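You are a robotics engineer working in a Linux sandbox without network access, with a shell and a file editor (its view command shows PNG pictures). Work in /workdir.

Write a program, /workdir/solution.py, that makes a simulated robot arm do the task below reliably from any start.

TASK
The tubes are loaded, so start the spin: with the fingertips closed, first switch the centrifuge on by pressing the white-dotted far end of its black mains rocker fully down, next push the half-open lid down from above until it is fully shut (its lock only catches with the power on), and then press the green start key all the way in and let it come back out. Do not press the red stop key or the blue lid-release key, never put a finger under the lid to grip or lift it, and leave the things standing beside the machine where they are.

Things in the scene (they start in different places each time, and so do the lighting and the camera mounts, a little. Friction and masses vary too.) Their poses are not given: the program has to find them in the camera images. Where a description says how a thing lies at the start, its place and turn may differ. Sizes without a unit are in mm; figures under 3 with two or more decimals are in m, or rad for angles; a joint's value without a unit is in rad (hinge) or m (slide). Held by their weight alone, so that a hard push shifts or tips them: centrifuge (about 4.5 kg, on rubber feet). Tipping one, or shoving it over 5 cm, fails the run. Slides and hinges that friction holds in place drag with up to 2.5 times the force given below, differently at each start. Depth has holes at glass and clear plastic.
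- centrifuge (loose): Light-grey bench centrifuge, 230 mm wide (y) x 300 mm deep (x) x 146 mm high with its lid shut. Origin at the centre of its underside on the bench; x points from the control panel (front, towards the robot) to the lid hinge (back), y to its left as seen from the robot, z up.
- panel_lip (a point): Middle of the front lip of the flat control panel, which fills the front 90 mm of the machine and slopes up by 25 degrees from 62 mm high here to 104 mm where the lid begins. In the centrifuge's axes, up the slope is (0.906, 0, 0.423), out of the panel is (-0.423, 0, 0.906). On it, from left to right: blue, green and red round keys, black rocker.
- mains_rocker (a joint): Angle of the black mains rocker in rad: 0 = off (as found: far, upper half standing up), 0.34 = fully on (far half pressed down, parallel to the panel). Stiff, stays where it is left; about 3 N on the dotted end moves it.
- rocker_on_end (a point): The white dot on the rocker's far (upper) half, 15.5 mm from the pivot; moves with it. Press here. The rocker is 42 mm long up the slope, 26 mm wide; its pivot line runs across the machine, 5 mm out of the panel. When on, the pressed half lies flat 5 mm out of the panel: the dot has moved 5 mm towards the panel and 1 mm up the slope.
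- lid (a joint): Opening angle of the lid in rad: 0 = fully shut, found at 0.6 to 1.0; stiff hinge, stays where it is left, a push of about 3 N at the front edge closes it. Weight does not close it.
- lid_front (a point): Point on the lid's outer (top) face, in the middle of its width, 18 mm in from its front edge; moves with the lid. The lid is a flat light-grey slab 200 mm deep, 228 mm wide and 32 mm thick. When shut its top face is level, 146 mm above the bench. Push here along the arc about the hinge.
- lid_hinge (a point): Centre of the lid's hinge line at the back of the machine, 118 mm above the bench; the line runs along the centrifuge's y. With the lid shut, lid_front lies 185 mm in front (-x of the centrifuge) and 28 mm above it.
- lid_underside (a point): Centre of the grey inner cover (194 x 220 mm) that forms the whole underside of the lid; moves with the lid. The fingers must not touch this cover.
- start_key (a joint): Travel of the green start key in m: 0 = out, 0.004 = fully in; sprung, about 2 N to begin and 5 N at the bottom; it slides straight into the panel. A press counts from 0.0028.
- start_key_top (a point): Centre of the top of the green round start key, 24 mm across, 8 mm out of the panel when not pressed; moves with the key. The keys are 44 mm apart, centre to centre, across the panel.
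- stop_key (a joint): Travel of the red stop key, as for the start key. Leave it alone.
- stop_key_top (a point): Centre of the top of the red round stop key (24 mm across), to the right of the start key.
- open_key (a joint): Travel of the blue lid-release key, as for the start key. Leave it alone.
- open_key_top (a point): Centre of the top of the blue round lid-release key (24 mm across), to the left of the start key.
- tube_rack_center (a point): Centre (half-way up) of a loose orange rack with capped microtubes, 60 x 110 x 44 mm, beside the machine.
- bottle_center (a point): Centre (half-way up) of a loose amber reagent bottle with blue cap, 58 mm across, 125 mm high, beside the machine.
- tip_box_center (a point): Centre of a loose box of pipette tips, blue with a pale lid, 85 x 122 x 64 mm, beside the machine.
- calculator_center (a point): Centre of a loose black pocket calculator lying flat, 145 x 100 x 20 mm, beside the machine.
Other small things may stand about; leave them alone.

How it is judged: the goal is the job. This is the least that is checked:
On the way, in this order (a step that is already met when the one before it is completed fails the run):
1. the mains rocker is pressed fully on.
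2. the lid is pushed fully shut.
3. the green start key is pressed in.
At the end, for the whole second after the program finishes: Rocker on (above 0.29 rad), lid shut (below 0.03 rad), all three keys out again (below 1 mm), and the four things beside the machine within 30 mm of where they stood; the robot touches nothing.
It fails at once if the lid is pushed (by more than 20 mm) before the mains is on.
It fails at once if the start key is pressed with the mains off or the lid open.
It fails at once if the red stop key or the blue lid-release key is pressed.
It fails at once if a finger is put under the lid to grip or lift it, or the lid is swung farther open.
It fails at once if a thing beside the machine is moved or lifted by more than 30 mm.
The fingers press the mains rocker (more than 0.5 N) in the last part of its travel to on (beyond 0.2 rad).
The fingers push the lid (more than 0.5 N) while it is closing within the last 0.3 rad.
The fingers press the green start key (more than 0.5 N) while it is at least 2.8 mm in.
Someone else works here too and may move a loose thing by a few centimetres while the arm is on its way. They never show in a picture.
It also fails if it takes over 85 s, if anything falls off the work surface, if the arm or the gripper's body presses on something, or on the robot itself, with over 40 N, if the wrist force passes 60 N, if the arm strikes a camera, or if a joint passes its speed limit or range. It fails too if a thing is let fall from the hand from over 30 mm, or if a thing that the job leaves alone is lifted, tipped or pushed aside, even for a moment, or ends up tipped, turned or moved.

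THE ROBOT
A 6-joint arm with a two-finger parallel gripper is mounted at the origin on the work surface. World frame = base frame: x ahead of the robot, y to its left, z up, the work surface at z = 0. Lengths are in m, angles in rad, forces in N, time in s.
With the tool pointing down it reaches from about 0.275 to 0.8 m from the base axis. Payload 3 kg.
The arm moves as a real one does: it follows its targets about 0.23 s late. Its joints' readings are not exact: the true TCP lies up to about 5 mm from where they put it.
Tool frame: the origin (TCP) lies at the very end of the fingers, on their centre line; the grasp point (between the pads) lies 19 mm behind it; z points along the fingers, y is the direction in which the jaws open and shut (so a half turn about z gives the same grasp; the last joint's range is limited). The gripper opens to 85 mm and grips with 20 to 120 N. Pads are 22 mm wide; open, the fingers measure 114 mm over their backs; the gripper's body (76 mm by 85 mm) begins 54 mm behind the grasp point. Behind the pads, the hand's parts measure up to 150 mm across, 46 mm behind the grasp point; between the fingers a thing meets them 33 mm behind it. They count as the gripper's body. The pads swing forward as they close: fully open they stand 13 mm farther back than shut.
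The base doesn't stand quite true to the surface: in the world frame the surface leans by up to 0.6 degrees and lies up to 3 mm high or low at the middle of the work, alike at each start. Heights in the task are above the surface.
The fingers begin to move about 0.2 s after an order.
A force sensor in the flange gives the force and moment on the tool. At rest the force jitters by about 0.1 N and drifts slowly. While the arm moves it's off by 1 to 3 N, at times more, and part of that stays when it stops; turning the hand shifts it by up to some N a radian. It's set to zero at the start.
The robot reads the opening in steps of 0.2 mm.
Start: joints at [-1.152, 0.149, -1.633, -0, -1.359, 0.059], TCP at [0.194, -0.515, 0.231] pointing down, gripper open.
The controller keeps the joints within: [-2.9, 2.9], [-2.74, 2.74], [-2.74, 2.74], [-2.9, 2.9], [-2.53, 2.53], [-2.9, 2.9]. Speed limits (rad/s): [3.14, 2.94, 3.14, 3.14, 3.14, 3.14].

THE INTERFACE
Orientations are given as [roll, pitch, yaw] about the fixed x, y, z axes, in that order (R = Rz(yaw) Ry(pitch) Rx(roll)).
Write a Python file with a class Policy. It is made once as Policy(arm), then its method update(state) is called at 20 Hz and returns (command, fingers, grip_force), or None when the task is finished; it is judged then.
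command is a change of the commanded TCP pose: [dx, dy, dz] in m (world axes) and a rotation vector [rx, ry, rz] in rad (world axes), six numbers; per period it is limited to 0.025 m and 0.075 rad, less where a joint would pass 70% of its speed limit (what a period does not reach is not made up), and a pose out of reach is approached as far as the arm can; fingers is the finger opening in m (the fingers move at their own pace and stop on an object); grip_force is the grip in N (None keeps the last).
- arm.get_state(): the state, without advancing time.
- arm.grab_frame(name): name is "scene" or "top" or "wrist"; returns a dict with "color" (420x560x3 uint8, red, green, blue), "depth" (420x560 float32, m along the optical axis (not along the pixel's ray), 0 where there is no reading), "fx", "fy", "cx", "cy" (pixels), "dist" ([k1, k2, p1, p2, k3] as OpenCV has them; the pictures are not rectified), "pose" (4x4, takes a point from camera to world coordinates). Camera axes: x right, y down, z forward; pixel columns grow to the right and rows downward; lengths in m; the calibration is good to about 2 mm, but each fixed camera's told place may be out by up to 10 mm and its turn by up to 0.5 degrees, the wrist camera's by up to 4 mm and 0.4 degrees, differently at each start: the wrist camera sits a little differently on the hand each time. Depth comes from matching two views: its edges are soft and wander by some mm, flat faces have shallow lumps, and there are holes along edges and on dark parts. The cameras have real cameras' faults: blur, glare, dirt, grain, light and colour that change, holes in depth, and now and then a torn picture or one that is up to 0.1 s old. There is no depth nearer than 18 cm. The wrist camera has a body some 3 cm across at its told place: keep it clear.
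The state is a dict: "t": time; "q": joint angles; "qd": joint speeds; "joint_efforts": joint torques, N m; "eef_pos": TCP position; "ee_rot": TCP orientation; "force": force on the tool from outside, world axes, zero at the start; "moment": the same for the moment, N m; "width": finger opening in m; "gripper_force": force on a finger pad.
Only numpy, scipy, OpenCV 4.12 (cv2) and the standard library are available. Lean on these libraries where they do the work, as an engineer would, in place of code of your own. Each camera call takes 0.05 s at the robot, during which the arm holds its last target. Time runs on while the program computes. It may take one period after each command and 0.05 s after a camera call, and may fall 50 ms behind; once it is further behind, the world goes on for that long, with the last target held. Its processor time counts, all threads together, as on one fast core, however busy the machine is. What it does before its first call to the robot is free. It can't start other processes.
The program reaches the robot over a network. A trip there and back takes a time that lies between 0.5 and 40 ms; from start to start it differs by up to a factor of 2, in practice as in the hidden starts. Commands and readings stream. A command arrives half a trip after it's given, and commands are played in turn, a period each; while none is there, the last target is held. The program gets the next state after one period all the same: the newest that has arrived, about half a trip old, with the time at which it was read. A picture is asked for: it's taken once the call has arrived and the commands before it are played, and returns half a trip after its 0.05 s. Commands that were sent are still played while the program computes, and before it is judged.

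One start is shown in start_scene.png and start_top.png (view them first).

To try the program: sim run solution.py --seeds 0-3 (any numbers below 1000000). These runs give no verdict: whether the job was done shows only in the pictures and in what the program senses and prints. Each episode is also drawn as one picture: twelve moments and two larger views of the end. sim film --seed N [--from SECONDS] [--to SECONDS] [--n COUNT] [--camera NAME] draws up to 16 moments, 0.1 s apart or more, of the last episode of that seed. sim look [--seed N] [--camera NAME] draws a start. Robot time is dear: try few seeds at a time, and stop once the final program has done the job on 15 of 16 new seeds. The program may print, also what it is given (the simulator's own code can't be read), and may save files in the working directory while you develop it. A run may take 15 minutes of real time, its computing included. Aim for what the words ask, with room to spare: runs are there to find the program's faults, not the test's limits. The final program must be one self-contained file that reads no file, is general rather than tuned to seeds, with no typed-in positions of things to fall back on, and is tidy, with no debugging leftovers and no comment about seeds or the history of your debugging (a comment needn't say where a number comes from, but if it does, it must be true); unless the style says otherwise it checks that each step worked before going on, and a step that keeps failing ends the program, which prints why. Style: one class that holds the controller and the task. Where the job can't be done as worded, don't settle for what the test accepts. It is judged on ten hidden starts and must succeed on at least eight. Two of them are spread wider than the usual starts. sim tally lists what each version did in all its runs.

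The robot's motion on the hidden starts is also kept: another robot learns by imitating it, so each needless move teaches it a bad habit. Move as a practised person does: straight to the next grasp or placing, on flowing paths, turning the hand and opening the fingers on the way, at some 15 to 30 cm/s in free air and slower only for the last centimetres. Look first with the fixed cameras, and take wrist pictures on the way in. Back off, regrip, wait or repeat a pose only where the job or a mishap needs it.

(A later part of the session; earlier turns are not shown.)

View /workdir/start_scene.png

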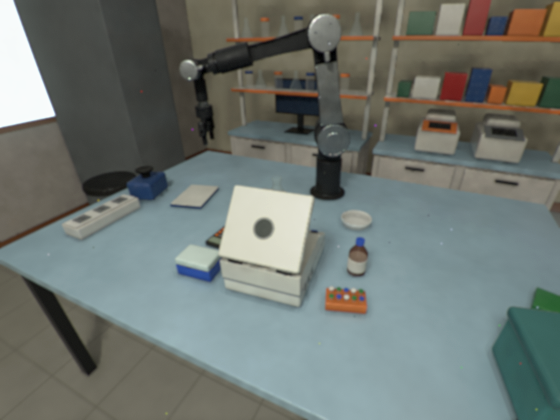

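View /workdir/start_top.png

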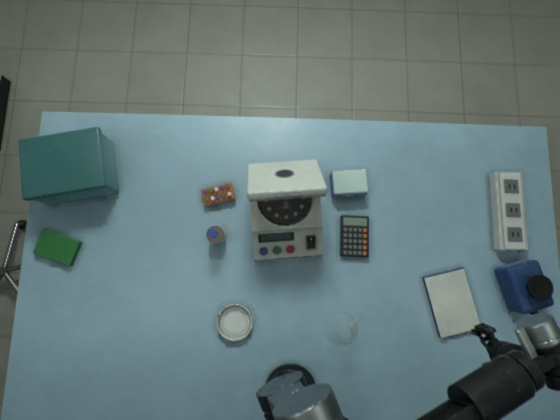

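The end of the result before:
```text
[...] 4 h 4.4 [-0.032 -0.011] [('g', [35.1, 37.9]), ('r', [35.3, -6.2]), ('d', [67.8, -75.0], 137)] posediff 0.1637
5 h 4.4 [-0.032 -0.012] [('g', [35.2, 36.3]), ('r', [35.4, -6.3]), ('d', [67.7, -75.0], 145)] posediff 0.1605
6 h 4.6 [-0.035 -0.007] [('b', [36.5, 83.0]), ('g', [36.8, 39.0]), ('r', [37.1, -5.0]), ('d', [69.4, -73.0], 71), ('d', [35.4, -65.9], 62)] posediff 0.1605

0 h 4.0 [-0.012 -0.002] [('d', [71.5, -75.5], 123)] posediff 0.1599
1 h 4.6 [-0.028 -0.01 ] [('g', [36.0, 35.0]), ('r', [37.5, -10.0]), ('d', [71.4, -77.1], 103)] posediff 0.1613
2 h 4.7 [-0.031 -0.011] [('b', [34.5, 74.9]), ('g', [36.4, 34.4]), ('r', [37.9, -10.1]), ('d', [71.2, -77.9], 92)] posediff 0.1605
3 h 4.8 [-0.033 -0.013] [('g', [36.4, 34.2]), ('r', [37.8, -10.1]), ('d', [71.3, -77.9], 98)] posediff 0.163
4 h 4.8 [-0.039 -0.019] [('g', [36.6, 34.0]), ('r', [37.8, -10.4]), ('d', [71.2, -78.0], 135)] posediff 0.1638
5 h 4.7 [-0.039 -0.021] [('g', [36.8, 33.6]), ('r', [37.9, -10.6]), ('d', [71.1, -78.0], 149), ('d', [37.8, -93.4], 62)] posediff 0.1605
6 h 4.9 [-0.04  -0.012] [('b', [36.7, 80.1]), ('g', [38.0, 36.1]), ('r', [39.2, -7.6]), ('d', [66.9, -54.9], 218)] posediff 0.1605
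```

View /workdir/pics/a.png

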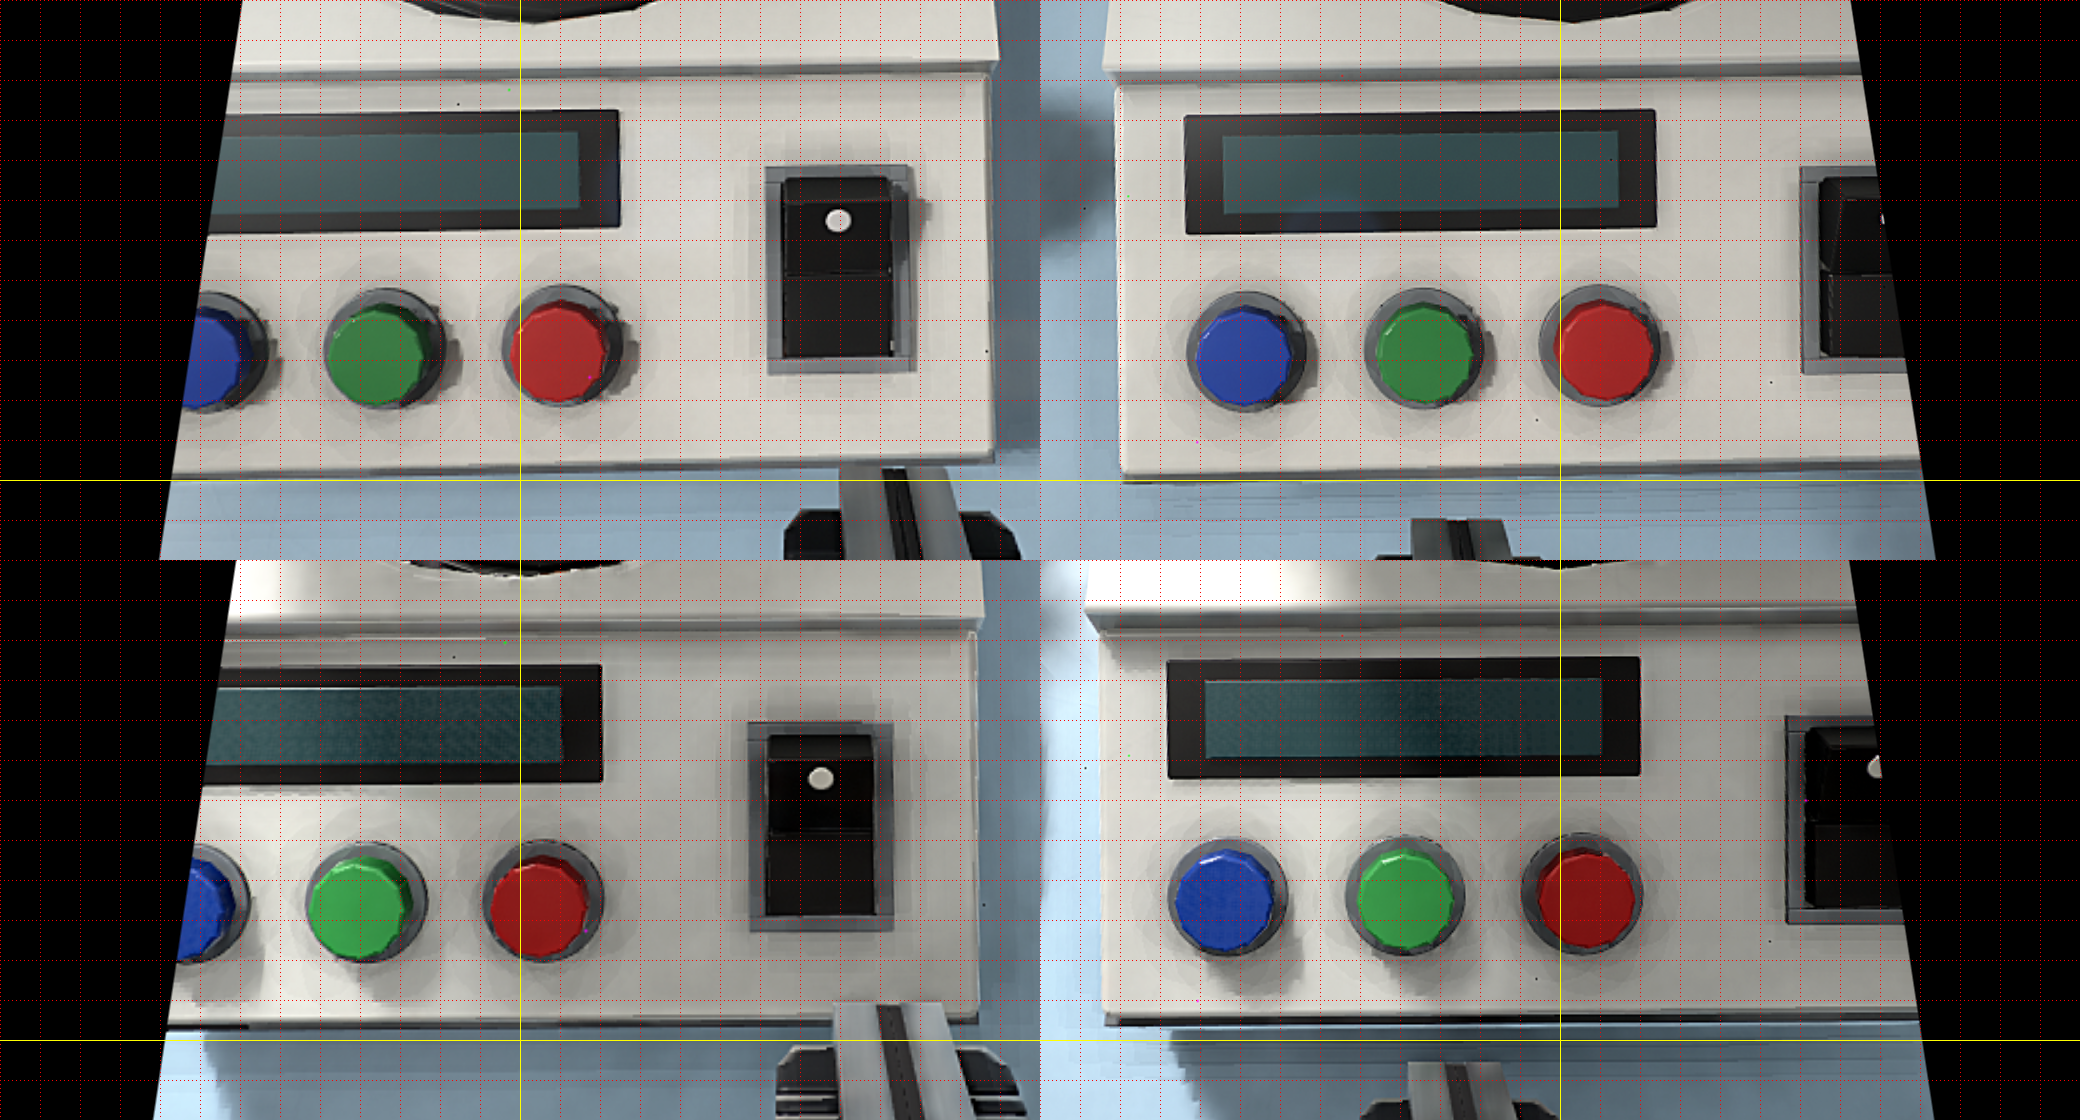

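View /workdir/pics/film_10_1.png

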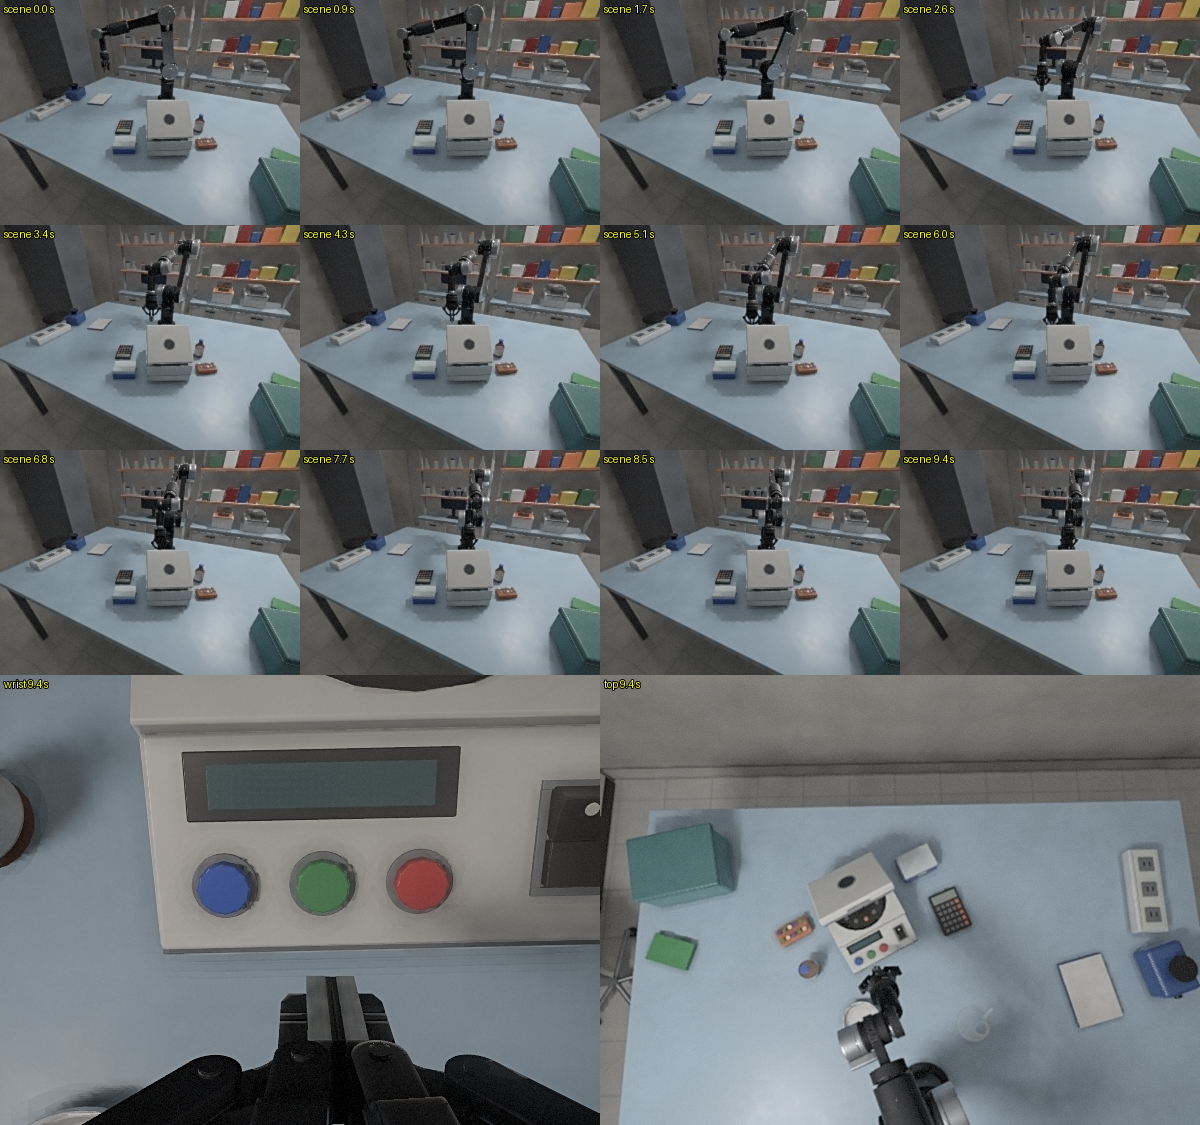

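```bash
cd /workdir; cat > solution.py <<'E'
"""Start a bench centrifuge: mains rocker on, lid shut, green start key.

The fixed cameras find the machine by its sloping lid; the wrist camera corrects that on the
way in from the keys and the rocker's dot; the wrist force tells when each press has bottomed.

Paths are planned in the centrifuge's own frame, so a new sighting bends the path under way.
A hand pose in that frame is [x, y, z, lean, turn]: lean tips the hand from the vertical
towards the robot, turn is its yaw from the machine's x axis.
"""
from collections import deque
from itertools import combinations

import cv2
import numpy as np
from scipy.interpolate import BSpline
from scipy.spatial.transform import Rotation

DT = 0.05
X, Y, Z = np.eye(3)

# The panel: its lip, and its axes (up the slope, to the left, out of the panel) as rows.
SLOPE = np.radians(25)
LIP = np.array([-0.150, 0.0, 0.062])
PANEL = np.array([[np.cos(SLOPE), 0, np.sin(SLOPE)], Y, [-np.sin(SLOPE), 0, np.cos(SLOPE)]])
OUT = PANEL[2]
# What the wrist camera looks for, in panel axes. A key's outline includes some of its side.
MARKS = {"blue": (0.030, 0.080, 0.006), "green": (0.030, 0.036, 0.006),
         "red": (0.030, -0.008, 0.006), "dot": (0.0625, -0.076, 0.010)}
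# Where the fingertips are when a press has bottomed. On the rocker they cover the dot but sit
# a little beyond it, clear of the near half, which rises.
ROCKER_DOWN = LIP + np.array([0.066, -0.076, 0.005]) @ PANEL
KEY_DOWN = LIP + np.array([0.030, 0.036, 0.004]) @ PANEL

HINGE = np.array([0.143, 0.0, 0.118])
LID_WIDTH = 0.228
LID_FACE = 0.028        # outer face above the hinge line
LID_EDGE = 0.203        # front edge ahead of the hinge line
LID_PUSH = 0.183        # pushing point ahead of the hinge line
LID_LEAN = 0.2          # the hand leans so that one edge of the fingertips does all the pushing
TIP_HALF = 0.011

FREE_SPEED = 0.28
LID_SPEED = 0.11
AIM_SPEED = 0.09
CREEP_SPEED = 0.012
ACCEL = 0.6
AIM_GAP = 0.045         # the last picture before a press is taken this far out
FORCE_LIMIT = 30.0
TRIES = 3


class Policy:
    def __init__(self, arm):
        self.arm = arm
        self.state = None
        self.forces = deque(maxlen=5)
        self.rays = {}          # per camera: viewing rays of a coarse pixel grid
        self.bench = {}         # per fixed camera: the bench plane as that camera sees it
        self.seen = None        # newest estimate of the machine's [x, y, z, yaw]
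        self.frame = None       # the estimate steered by, which eases towards self.seen
        self.lid_angle = None
        self.pose = None        # commanded hand pose in the machine's frame
        self.target = None      # the same in the world: (position, rotation)
        self.speed = 0.0
        self.steps = self.run()

    def update(self, state):
        self.state = state
        self.forces.append(np.array(state["force"]))
        command = next(self.steps, None)
        return None if command is None else (command, 0.0, 60.0)

    # ------------------------------------------------------------------ the task

    def run(self):
        try:
            yield from self.find_machine()
            yield from self.insist(self.switch_on, "the mains rocker did not go fully on")
            yield from self.insist(self.shut_lid, "the lid did not shut")
            yield from self.insist(self.press_start, "the start key did not go fully in")
            print("Done: mains on, lid shut, start key pressed and released.")
        except RuntimeError as error:
            print("Stopped:", error)

    @staticmethod
    def insist(step, complaint):
        for _ in range(TRIES):
            if (yield from step()):
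                return
            print("Check failed:", complaint)
        raise RuntimeError(f"{complaint} in {TRIES} tries")

    def find_machine(self):
        for _ in range(2 * TRIES):
            views = [v for v in map(self.see_open_lid, ("top", "scene")) if v is not None]
            if views and np.all(np.ptp(views, axis=0) < [0.05, 0.05, 0.1, 0.1]):
                break
            yield np.zeros(6)
        else:
            raise RuntimeError("the fixed cameras do not show the centrifuge's open lid")
        x, y, yaw, self.lid_angle = np.mean(views, axis=0)
        self.seen = np.array([x, y, 0.0, yaw])
        self.frame = self.seen.copy()
        self.target = np.array(self.state["eef_pos"]), Rotation.from_euler("xyz", self.state["ee_rot"])
        self.pose = np.r_[self.fingertips(), 0.0, self.state["ee_rot"][2] - yaw]

    def switch_on(self):
        def over(gap):
            return np.r_[ROCKER_DOWN + gap * OUT, SLOPE, 0.0]

        if np.linalg.norm(self.pose[:3] - ROCKER_DOWN) > 0.2:
            way = [over(0.17) + 0.25 * (self.pose - over(0.17)) * [1, 1, 0, 1, 1], over(0.16), over(0.09)]
        else:
            way = [over(0.07)]
        yield from self.glide(way + [over(AIM_GAP)], AIM_SPEED, look_at=0.06, mark="dot")
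        yield from self.aim("dot")
        yield from self.glide([over(0.012)], CREEP_SPEED)
        height = yield from self.press(ROCKER_DOWN, OUT, 12.0)
        yield from self.glide([over(0.06)], 0.15)
        self.see_panel("dot")
        return height is not None

    def shut_lid(self):
        angle = self.lid_angle
        edge = self.on_lid(LID_EDGE, angle)
        front = np.r_[self.pose[0] - 0.01, 0.6 * self.pose[1], edge[2] - 0.03, LID_LEAN + 0.1, 0.0]
        above = np.r_[edge[0] - 0.04, 0.0, edge[2] + 0.055, LID_LEAN, 0.0]
        yield from self.glide([front, above, self.pushing(angle + 0.25), self.pushing(angle + 0.05)], 0.07)
        arc = [self.pushing(a) for a in np.linspace(angle, 0.035, 16)]
        yield from self.glide(arc, CREEP_SPEED, top_speed=LID_SPEED)
        height = yield from self.press(self.pushing(0.0)[:3], Z, 14.0)
        yield from self.glide([self.pose + [0, 0, 0.02, 0, 0], self.pose + [-0.04, 0.01, 0.025, 0.1, 0]], 0.15)
        self.lid_angle = self.see_lid_angle()
        return height is not None

    def press_start(self):
        def over(gap):
            return np.r_[KEY_DOWN + gap * OUT, SLOPE, 0.0]

        yield from self.glide([over(0.10), over(AIM_GAP)], AIM_SPEED)
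        yield from self.aim("green")
        yield from self.glide([over(0.009)], CREEP_SPEED)
        height = yield from self.press(KEY_DOWN, OUT, 9.0)
        yield from self.glide([over(0.06)], 0.0)
        yield from self.hold(0.3)
        return height is not None

    def aim(self, mark):
        """Go on at once if a wrist picture confirms the aim; else line up and look again."""
        for _ in range(2 * TRIES):
            shift = self.see_panel(mark)
            if shift is not None and shift < 0.008:
                return
            yield from self.hold(0.4)
        raise RuntimeError(f"the wrist camera cannot confirm where the panel is ({mark})")

    @staticmethod
    def on_lid(reach, angle):
        """The point of the lid's outer face that lies `reach` ahead of the hinge when shut."""
        return HINGE + Rotation.from_rotvec(angle * Y).apply([-reach, 0.0, LID_FACE])

    def pushing(self, angle):
        """The hand pose that puts the near edge of the fingertips on the lid."""
        tip = TIP_HALF * np.array([np.cos(LID_LEAN), 0.0, np.sin(LID_LEAN)])
        return np.r_[self.on_lid(LID_PUSH, angle) + tip, LID_LEAN, 0.0]

    # ------------------------------------------------------------------ motion

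    @staticmethod
    def to_world(points, frame):
        return Rotation.from_rotvec(frame[3] * Z).apply(points) + frame[:3]

    @staticmethod
    def to_machine(points, frame):
        return Rotation.from_rotvec(-frame[3] * Z).apply(points - frame[:3])

    def fingertips(self):
        return self.to_machine(np.array(self.state["eef_pos"]), self.frame)

    def step(self, pose):
        """The command for one period, which takes the hand's target to `pose`."""
        self.frame += np.clip(0.35 * (self.seen - self.frame), [-0.005] * 3 + [-0.02], [0.005] * 3 + [0.02])
        self.pose = np.array(pose)
        position = self.to_world(self.pose[:3], self.frame)
        rotation = Rotation.from_euler("xyz", [np.pi, -pose[3], self.frame[3] + pose[4]])
        command = np.r_[position - self.target[0], (rotation * self.target[1].inv()).as_rotvec()]
        self.target = position, rotation
        return command

    def hold(self, seconds):
        self.speed = 0.0
        for _ in range(round(seconds / DT)):
            yield self.step(self.pose)

    def glide(self, corners, end_speed, top_speed=FREE_SPEED, look_at=None, mark=None):
        """Follow the B-spline from here round `corners` to the last of them."""
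        control = np.array([self.pose, *corners])
        degree = min(3, len(corners))
        knots = np.r_[[0.0] * degree, np.linspace(0, 1, len(control) - degree + 1), [1.0] * degree]
        path = BSpline(knots, control, degree)(np.linspace(0, 1, 200))
        moves = np.diff(path * [1, 1, 1, 0.1, 0.1], axis=0)
        lengths = np.linalg.norm(moves, axis=1) + 1e-9
        along = np.r_[0.0, np.cumsum(lengths)]
        bend = np.linalg.norm(np.diff(moves / lengths[:, None], axis=0), axis=1) / lengths[1:]
        limit = np.r_[self.speed ** 2, np.minimum(top_speed ** 2, 1.5 * ACCEL / (bend + 1e-6)), end_speed ** 2]
        speeds = np.sqrt(np.min(limit + 2 * ACCEL * np.abs(along[:, None] - along), axis=1))
        times = np.r_[0.0, np.cumsum(2 * lengths / (speeds[1:] + speeds[:-1]))]
        for t in np.linspace(0, times[-1], max(1, round(times[-1] / DT)) + 1)[1:]:
            yield self.step([np.interp(t, times, column) for column in path.T])
            if look_at is not None and along[-1] - np.interp(t, times, along) < look_at:
                self.see_panel(mark)
                look_at = None
        self.speed = speeds[-1]

    def press(self, bottom, out, force):
        """Creep against `out` until `force` is met. Returns the height above `bottom` there."""
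        push = Rotation.from_rotvec(self.frame[3] * Z).apply(out)
        self.speed = 0.0
        while True:
            height = (self.fingertips() - bottom) @ out
            if height > (self.pose[:3] - bottom) @ out + 0.012 or not hasattr(self, "zero"):
                self.zero = np.median(self.forces, axis=0)
            if (self.forces[-1] - self.zero) @ push > force:
                return height
            if (self.pose[:3] - bottom) @ out < -0.012:
                return None
            yield self.step(self.pose - np.r_[CREEP_SPEED * DT * out, 0, 0])

    # ------------------------------------------------------------------ vision

    @staticmethod
    def directions(picture, pixels):
        """World directions through `pixels`, of unit length along the optical axis."""
        matrix = np.array([[picture["fx"], 0, picture["cx"]], [0, picture["fy"], picture["cy"]], [0, 0, 1]])
        flat = cv2.undistortPoints(np.float32(pixels).reshape(-1, 1, 2), matrix, np.array(picture["dist"]))
        return np.c_[flat.reshape(-1, 2), np.ones(len(flat))] @ picture["pose"][:3, :3].T

    def cloud(self, picture, stride):
        """World points and their pixels, for every `stride`-th pixel that has depth."""
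        depth = picture["depth"][::stride, ::stride]
        rows, cols = np.nonzero(depth > 0)
        pixels = stride * np.c_[cols, rows]
        if not len(pixels):
            return np.empty((0, 3)), pixels
        return picture["pose"][:3, 3] + self.directions(picture, pixels) * depth[rows, cols, None], pixels

    @staticmethod
    def fit_plane(points, tolerance, expected, max_tilt):
        """RANSAC plane facing about as `expected`: (centre, normal, inlier mask), or None."""
        if len(points) < 100:
            return None
        rng = np.random.default_rng(0)
        a, b, c = points[rng.integers(len(points), size=(3, 150))]
        normals = np.cross(b - a, c - a)
        normals /= np.linalg.norm(normals, axis=1, keepdims=True) + 1e-12
        sample = points[::len(points) // 600 + 1]
        votes = (np.abs(sample @ normals.T - np.sum(normals * a, axis=1)) < tolerance).sum(axis=0)
        votes[np.abs(normals @ expected) < np.cos(max_tilt)] = 0
        centre, normal = a[votes.argmax()], normals[votes.argmax()]
        for _ in range(3):
            inliers = np.abs((points - centre) @ normal) < tolerance
            if not votes.any() or inliers.sum() < 80:
                return None
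            centre = points[inliers].mean(axis=0)
            normal = np.linalg.eigh(np.cov(points[inliers].T))[1][:, 0]
        return centre, normal * np.sign(normal @ expected), inliers

    def see_open_lid(self, camera):
        """The machine's [x, y, yaw] and its lid angle from a fixed camera, or None."""
        points, _ = self.cloud(self.arm.grab_frame(camera), 3)
        points = points[(np.abs(points[:, 0] - 0.65) < 0.35) & (np.abs(points[:, 1]) < 0.5)]
        bench = self.fit_plane(points[np.abs(points[:, 2]) < 0.035], 0.007, Z, 0.1)
        if bench is None:
            return None
        floor, up, _ = self.bench[camera] = bench
        points = points[np.abs((points - floor) @ up - 0.25) < 0.09]
        lid = self.fit_plane(points, 0.006, (X + Z) / np.sqrt(2), 0.8)
        if lid is None:
            return None
        centre, normal, inliers = lid
        left = np.cross(up, normal)
        left /= np.linalg.norm(left)
        across = (points[inliers] - centre) @ left
        low, high = np.percentile(across[np.abs(across - np.median(across)) < 0.16], [1, 99])
        angle = np.arccos(normal @ up)
        if abs(high - low - LID_WIDTH) > 0.035 or not 0.3 < angle < 1.3:
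            return None
        rise = np.cross(normal, left)
        hinge = centre + 0.5 * (low + high) * left - LID_FACE * normal
        hinge -= rise * ((hinge - floor) @ up - HINGE[2]) / (rise @ up)
        ahead = np.cross(left, up)
        return np.r_[(hinge - HINGE[0] * ahead)[:2], np.arctan2(ahead[1], ahead[0]), angle]

    def see_lid_angle(self):
        """The lid's angle from the scene camera, which looks at its outer face, or None."""
        points, _ = self.cloud(self.arm.grab_frame("scene"), 3)
        local = self.to_machine(points, self.frame)
        near = np.all(np.abs(local - [0.05, 0.0, 0.225]) < [0.085, 0.10, 0.105], axis=1)
        ahead = Rotation.from_rotvec(self.frame[3] * Z).apply(X)
        lid = self.fit_plane(points[near], 0.005, 0.48 * ahead + 0.88 * Z, 0.7)
        if lid is None:
            return None
        up = self.bench["scene"][1] if "scene" in self.bench else Z
        return np.arcsin(lid[1] @ ahead) - np.arcsin(up @ ahead)

    def find_marks(self, picture):
        """Candidates for the keys and the dot in a wrist picture: [(name, world point)]."""
        points, pixels = self.cloud(picture, 5)
        local = (self.to_machine(points, self.seen) - LIP) @ PANEL.T
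        near = np.all(np.abs(local - [0.05, 0.0, 0.0]) < [0.07, 0.14, 0.035], axis=1)
        axes = Rotation.from_rotvec(self.seen[3] * Z).apply(PANEL)
        panel = self.fit_plane(points[near], 0.002, axes[2], 0.2)
        if panel is None:
            return []
        centre, normal, inliers = panel
        cols, rows = pixels[near][inliers].T
        white = np.percentile(picture["color"][rows, cols], 65, axis=0)
        image = (cv2.blur(picture["color"], (3, 3)) + np.float32(8)) / np.float32(white + 8)
        red, green, blue = cv2.split(image)
        strengths = {"red": (red / np.maximum(green, blue), (1.15, 1.5)),
                     "green": (green / np.maximum(red, blue), (1.08, 1.25)),
                     "blue": (blue / np.maximum(red, green), (1.15, 1.5)),
                     "dot": (green, (0.3, 0.5, 0.75))}
        eye = picture["pose"][:3, 3]
        scale = picture["fx"] / ((centre - eye) @ picture["pose"][:3, 2])
        found = []
        for name, (strength, levels) in strengths.items():
            radius, slack = (0.003, 0.0011) if name == "dot" else (0.0125, 0.002)
            for level in levels:
                outlines, _ = cv2.findContours(np.uint8(strength > level), cv2.RETR_LIST, cv2.CHAIN_APPROX_SIMPLE)
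                for outline in outlines:
                    u, v, width, height = cv2.boundingRect(outline)
                    if not 1.0 < width / (radius * scale) < 3.2 or min(u, v) < 2 \
                            or u + width > image.shape[1] - 2 or v + height > image.shape[0] - 2:
                        continue
                    if name == "dot":
                        around = green[max(v - 6, 0):v + height + 6, max(u - 6, 0):u + width + 6]
                        if np.median(around) > 0.6 * green[v + height // 2, u + width // 2]:
                            continue
                    rays = self.directions(picture, cv2.convexHull(outline))
                    rim = eye + rays * (((centre - eye) @ normal + MARKS[name][2]) / (rays @ normal))[:, None]
                    flat = np.float32(1000 * (rim - centre) @ axes[:2].T)
                    middle, size = cv2.minEnclosingCircle(flat)
                    if abs(size / 1000 - radius) < slack and cv2.contourArea(flat) > 0.7 * np.pi * size ** 2:
                        offset = (np.array(middle) - flat.mean(axis=0)) / 1000
                        found.append((name, rim.mean(axis=0) + offset @ axes[:2]))
        return found

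    def see_panel(self, mark):
        """Correct the machine's pose from a wrist picture, most exactly at `mark`.

        Returns how far that moved the mark along the panel, or None if it was not recognised.
        """
        found = self.find_marks(self.arm.grab_frame("wrist"))
        model = {name: LIP + np.array(place) @ PANEL for name, place in MARKS.items()}

        def fit(matches):
            ours = np.array([model[name] for name, _ in matches])
            theirs = np.array([point for _, point in matches])
            a, b = ((p - p.mean(axis=0))[:, :2] @ [1, 1j] for p in (ours, theirs))
            frame = np.r_[0.0, 0.0, 0.0, np.angle(np.vdot(a, b))]
            weights = [5.0 if name == mark else 1.0 for name, _ in matches]
            frame[:3] = np.average(theirs - self.to_world(ours, frame), axis=0, weights=weights)
            return frame

        distinct = []
        for name, point in found:
            if not any(name == other and np.linalg.norm(point - p) < 0.003 for other, p in distinct):
                distinct.append((name, point))
        best = []
        for pair in combinations(distinct, 2):
            (first, p), (second, q) = pair
            if first == second or abs(np.linalg.norm(p - q) - np.linalg.norm(model[first] - model[second])) > 0.004:
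                continue
            frame = fit(pair)
            matches = [(n, p) for n, p in distinct if np.linalg.norm(self.to_world(model[n], frame) - p) < 0.005]
            if abs(frame[3] - self.seen[3]) < 0.35 and len(matches) > len(best):
                best = matches
        if len(best) < 2:
            return None
        self.seen = fit(best)
        shift = self.to_machine(self.to_world(model[mark], self.seen), self.frame) - model[mark]
        return np.linalg.norm(PANEL[:2] @ shift)
E
cat > dev/tail.py <<'E'

import pickle as _pk, time as _tm
_Base=Policy
class _Arm:
    def __init__(s,a): s.a=a;s.fr=[]
    def get_state(s): return s.a.get_state()
    def grab_frame(s,n):
        f=s.a.grab_frame(n);s.fr.append((n,s.a.get_state()['t'],f,None if s.pol.seen is None else s.pol.seen.copy()));return f
class Policy(_Base):
    def __init__(s,arm):
        a=_Arm(arm);a.pol=s;super().__init__(a);s.log=[];s.phase=''
    def update(s,st):
        r=super().update(st)
        if s.pose is not None: s.log.append((st,s.pose.copy(),s.frame.copy(),s.phase))
        if r is None:
            for n in('wrist','scene'): s.arm.grab_frame(n)
            nm='/workdir/dev/r_%.4f.pkl'%s.log[0][2][3];print(nm)
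            _pk.dump((s.log,s.arm.fr),open(nm,'wb'))
        return r
def _wrap(n):
    def w(s,*a,**k):
        t=_tm.process_time();r=getattr(_Base,n)(s,*a,**k)
        ex=[m for m,_ in r] if n=='find_marks' else (None if r is None else np.round(r,4))
        if n=='find_marks': s._fm=''.join(m[0] for m in ex)
        else: print('%.2f'%s.state['t'],n,a,ex,(s._fm,s.seen.round(4)) if n=='see_panel' else '','%dms'%(1e3*(_tm.process_time()-t)))
        return r
    setattr(Policy,n,w)
for _n in('see_open_lid','see_lid_angle','see_panel','find_marks','see_rocker_angle'):
    if hasattr(_Base,_n): _wrap(_n)
def _press(s,*a,**k):
    s.phase='press';r=yield from _Base.press(s,*a,**k);s.phase=''
    print('%.2f'%s.state['t'],'press',r if r is None else np.round(r,4));return r
Policy.press=_press
E
cat > dev/off.py <<'E'
import pickle,glob,sys,time,numpy as np
sys.path.insert(0,'.');from solution import *
class A:
    def grab_frame(s,n): return s.f
a=A()
for p in sorted(glob.glob('dev/p0_*')):
    d=pickle.load(open(p,'rb'));P=Policy(a)
    for c in('top','scene'):
        a.f=d[c];t=time.time();print(P.see_open_lid(c).round(3),round(time.time()-t,3),end=' ')
    v=P.see_open_lid(c);P.frame=np.r_[v[:2],0,v[2]];print(P.see_lid_angle())
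for p in sorted(glob.glob('dev/p1_*')):
    e,log,fr=pickle.load(open(p,'rb'));P=Policy(a)
    for f,_,_ in fr[:7]:
        P.seen=np.r_[e[:2]-.143*np.array([np.cos(e[2]),np.sin(e[2])]),0,e[2]];P.frame=P.seen.copy();a.f=f
        m=''.join(n[0] for n,_ in P.find_marks(f));t=time.time();r=P.see_panel('dot');print(m,r,P.seen.round(4),round(time.time()-t,3))
    print()
E
python3 dev/off.py
```

```text
[0.583 0.083 0.244 0.914] 0.016 [0.571 0.082 0.248 0.92 ] 0.008 0.923500155497685
[0.54  0.191 0.473 0.721] 0.009 [0.553 0.172 0.476 0.72 ] 0.007 0.723614419592164
[ 0.599  0.001 -0.337  0.837] 0.007 [ 0.588  0.008 -0.325  0.834] 0.006 0.8366032383765665
[ 0.566 -0.055  0.288  0.637] 0.006 [ 0.569 -0.047  0.297  0.63 ] 0.006 0.6309969563521761
[0.636 0.015 0.079 0.833] 0.006 [0.632 0.014 0.078 0.84 ] 0.006 0.8413465044137858
[ 0.589 -0.016 -0.136  0.617] 0.007 [ 0.594 -0.021 -0.124  0.621] 0.006 0.6218810694475749
dd None [ 0.5932  0.0045  0.     -0.3423] 0.012
rrggdd 0.005623565549304279 [ 0.5943  0.0021  0.0045 -0.3276] 0.02
rrggddd 0.00557266067973623 [ 0.5946  0.002   0.0045 -0.3302] 0.017
rrggddd 0.006736224847967407 [ 0.5963  0.0021  0.0051 -0.3304] 0.015
rrggddd 0.006454564463414029 [ 0.5952  0.0013  0.0046 -0.3304] 0.015
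rrggddd 0.005597370675287492 [ 0.5945  0.0017  0.0041 -0.3305] 0.014
rrggbb 0.005765452908362502 [ 0.5957  0.0043  0.0048 -0.3216] 0.015

ddd None [0.6341 0.0151 0.     0.0702] 0.014
rrggddd 0.011126538427887005 [0.6439 0.0155 0.003  0.083 ] 0.017
rrggddd 0.011811555641404774 [0.6445 0.0153 0.0032 0.083 ] 0.013
rrggddd 0.011530285049660022 [0.6445 0.015  0.0031 0.0806] 0.013
rrggddd 0.011389032800068607 [0.6442 0.0149 0.003  0.082 ] 0.012
rrggdd 0.011512264548442069 [0.6444 0.0148 0.0031 0.0811] 0.013
rrgggbbb 0.01343744768681868 [0.6455 0.0184 0.0037 0.0892] 0.016

rrddd 0.006166437973349121 [ 0.5692 -0.0463  0.0059  0.3083] 0.019
rrggddd 0.0056129735279184575 [ 0.5703 -0.0482  0.006   0.2977] 0.014
rrggddd 0.005503130815262659 [ 0.5707 -0.0487  0.006   0.296 ] 0.015
rrggddd 0.005507820250384984 [ 0.5707 -0.0487  0.006   0.295 ] 0.015
rrggddd 0.005268856888056849 [ 0.5705 -0.0489  0.006   0.2952] 0.013
rrddd 0.0051006168065288555 [ 0.5711 -0.0495  0.0058  0.2887] 0.014
rrggbb 0.00831499834710936 [ 0.5713 -0.0455  0.0065  0.3055] 0.017

d None [0.5468 0.1813 0.     0.4627] 0.011
rggddd 0.008923772238095987 [0.5501 0.1843 0.0076 0.4874] 0.014
rrggddd 0.008859495407208134 [0.5508 0.1831 0.0075 0.4829] 0.016
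rrggddd 0.008707044289438467 [0.5511 0.183  0.0074 0.4789] 0.016
rrggddd 0.008485190476572821 [0.5509 0.1827 0.007  0.4807] 0.015
rddd 0.00857535736558954 [0.5514 0.1827 0.007  0.4769] 0.013
rrggbb 0.01075551690998628 [0.551  0.187  0.0076 0.4885] 0.012
```

```bash
cd /workdir; python3 - <<'E'
s=open('solution.py').read()
s=s.replace('''            if height > (self.pose[:3] - bottom) @ out + 0.012 or not hasattr(self, "zero"):
                self.zero = np.median(self.forces, axis=0)
''','')
s=s.replace('''        yield from self.glide([over(0.012)], CREEP_SPEED)
''','''        yield from self.glide([over(0.010)], CREEP_SPEED)
        self.zero = np.median(self.forces, axis=0)
''').replace('''        yield from self.glide([over(0.009)], CREEP_SPEED)
''','''        yield from self.glide([over(0.007)], CREEP_SPEED)
        self.zero = np.median(self.forces, axis=0)
''').replace('''        arc = [''','''        self.zero = np.median(self.forces, axis=0)
        arc = [''')
open('solution.py','w').write(s)
E
cat > dev/go.sh <<'E'
cd /workdir; cat solution.py dev/tail.py > dev/dbg.py; sim run dev/dbg.py --seeds $1
E
cat > dev/trace.py <<'E'
import pickle,sys,numpy as np
sys.path.insert(0,'.');from solution import *
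log,fr=pickle.load(open(sys.argv[1],'rb'))
for st,pose,frame,ph in log[50:]:
    p=Policy.to_machine(st['eef_pos'],frame);f=Rotation.from_rotvec(-frame[3]*Z).apply(st['force'])
    print('%.2f'%st['t'],(pose[:3]*1e3).round(1),(p*1e3).round(1),'h %.1f %.1f'%((pose[:3]-LIP)@OUT*1e3,(p-LIP)@OUT*1e3),f.round(1),'%.1f'%(f@OUT),ph)
E
bash dev/go.sh 5-5; python3 dev/trace.py $(ls -t dev/r_*|head -1)
```

```text
seed 5: stopped at 10.75 s: the force at the wrist passed 60 N (10.75 s)
  peaks (forces smoothed over 0.04 s; joint_speed as a share of its limit): {'wrist_N': 61.48, 'joint_speed': 0.31}
  printed:
    0.00 see_open_lid ('top',) [ 0.5892 -0.0164 -0.1362  0.6174]  15ms
    0.00 see_open_lid ('scene',) [ 0.5942 -0.0206 -0.124   0.6212]  14ms
    2.34 see_panel ('dot',) 0.0092 ('rrggddd', array([ 0.5987, -0.0165,  0.0057, -0.1238])) 30ms
    2.73 see_panel ('dot',) 0.0004 ('rrggddd', array([ 0.5986, -0.0167,  0.0052, -0.1274])) 29ms
    4.21 press 0.0016
    4.71 see_panel ('dot',) None ('', array([ 0.5986, -0.0167,  0.0052, -0.1274])) 23ms
    8.24 press -0.0013
    8.69 see_lid_angle () 0.0022  7ms
    9.43 see_panel ('green',) 0.0034 ('rrggbb', array([ 0.5984, -0.0122,  0.005 , -0.1177])) 23ms
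    10.60 press 0.0018
seed 5 drawn, picture: /workdir/pics/film_11_5.png
1 run
ls: cannot access 'dev/r_*': No such file or directory
Traceback (most recent call last):
  File "/workdir/dev/trace.py", line 3, in <module>
    log,fr=pickle.load(open(sys.argv[1],'rb'))
                            ~~~~~~~~^^^
IndexError: list index out of range
```

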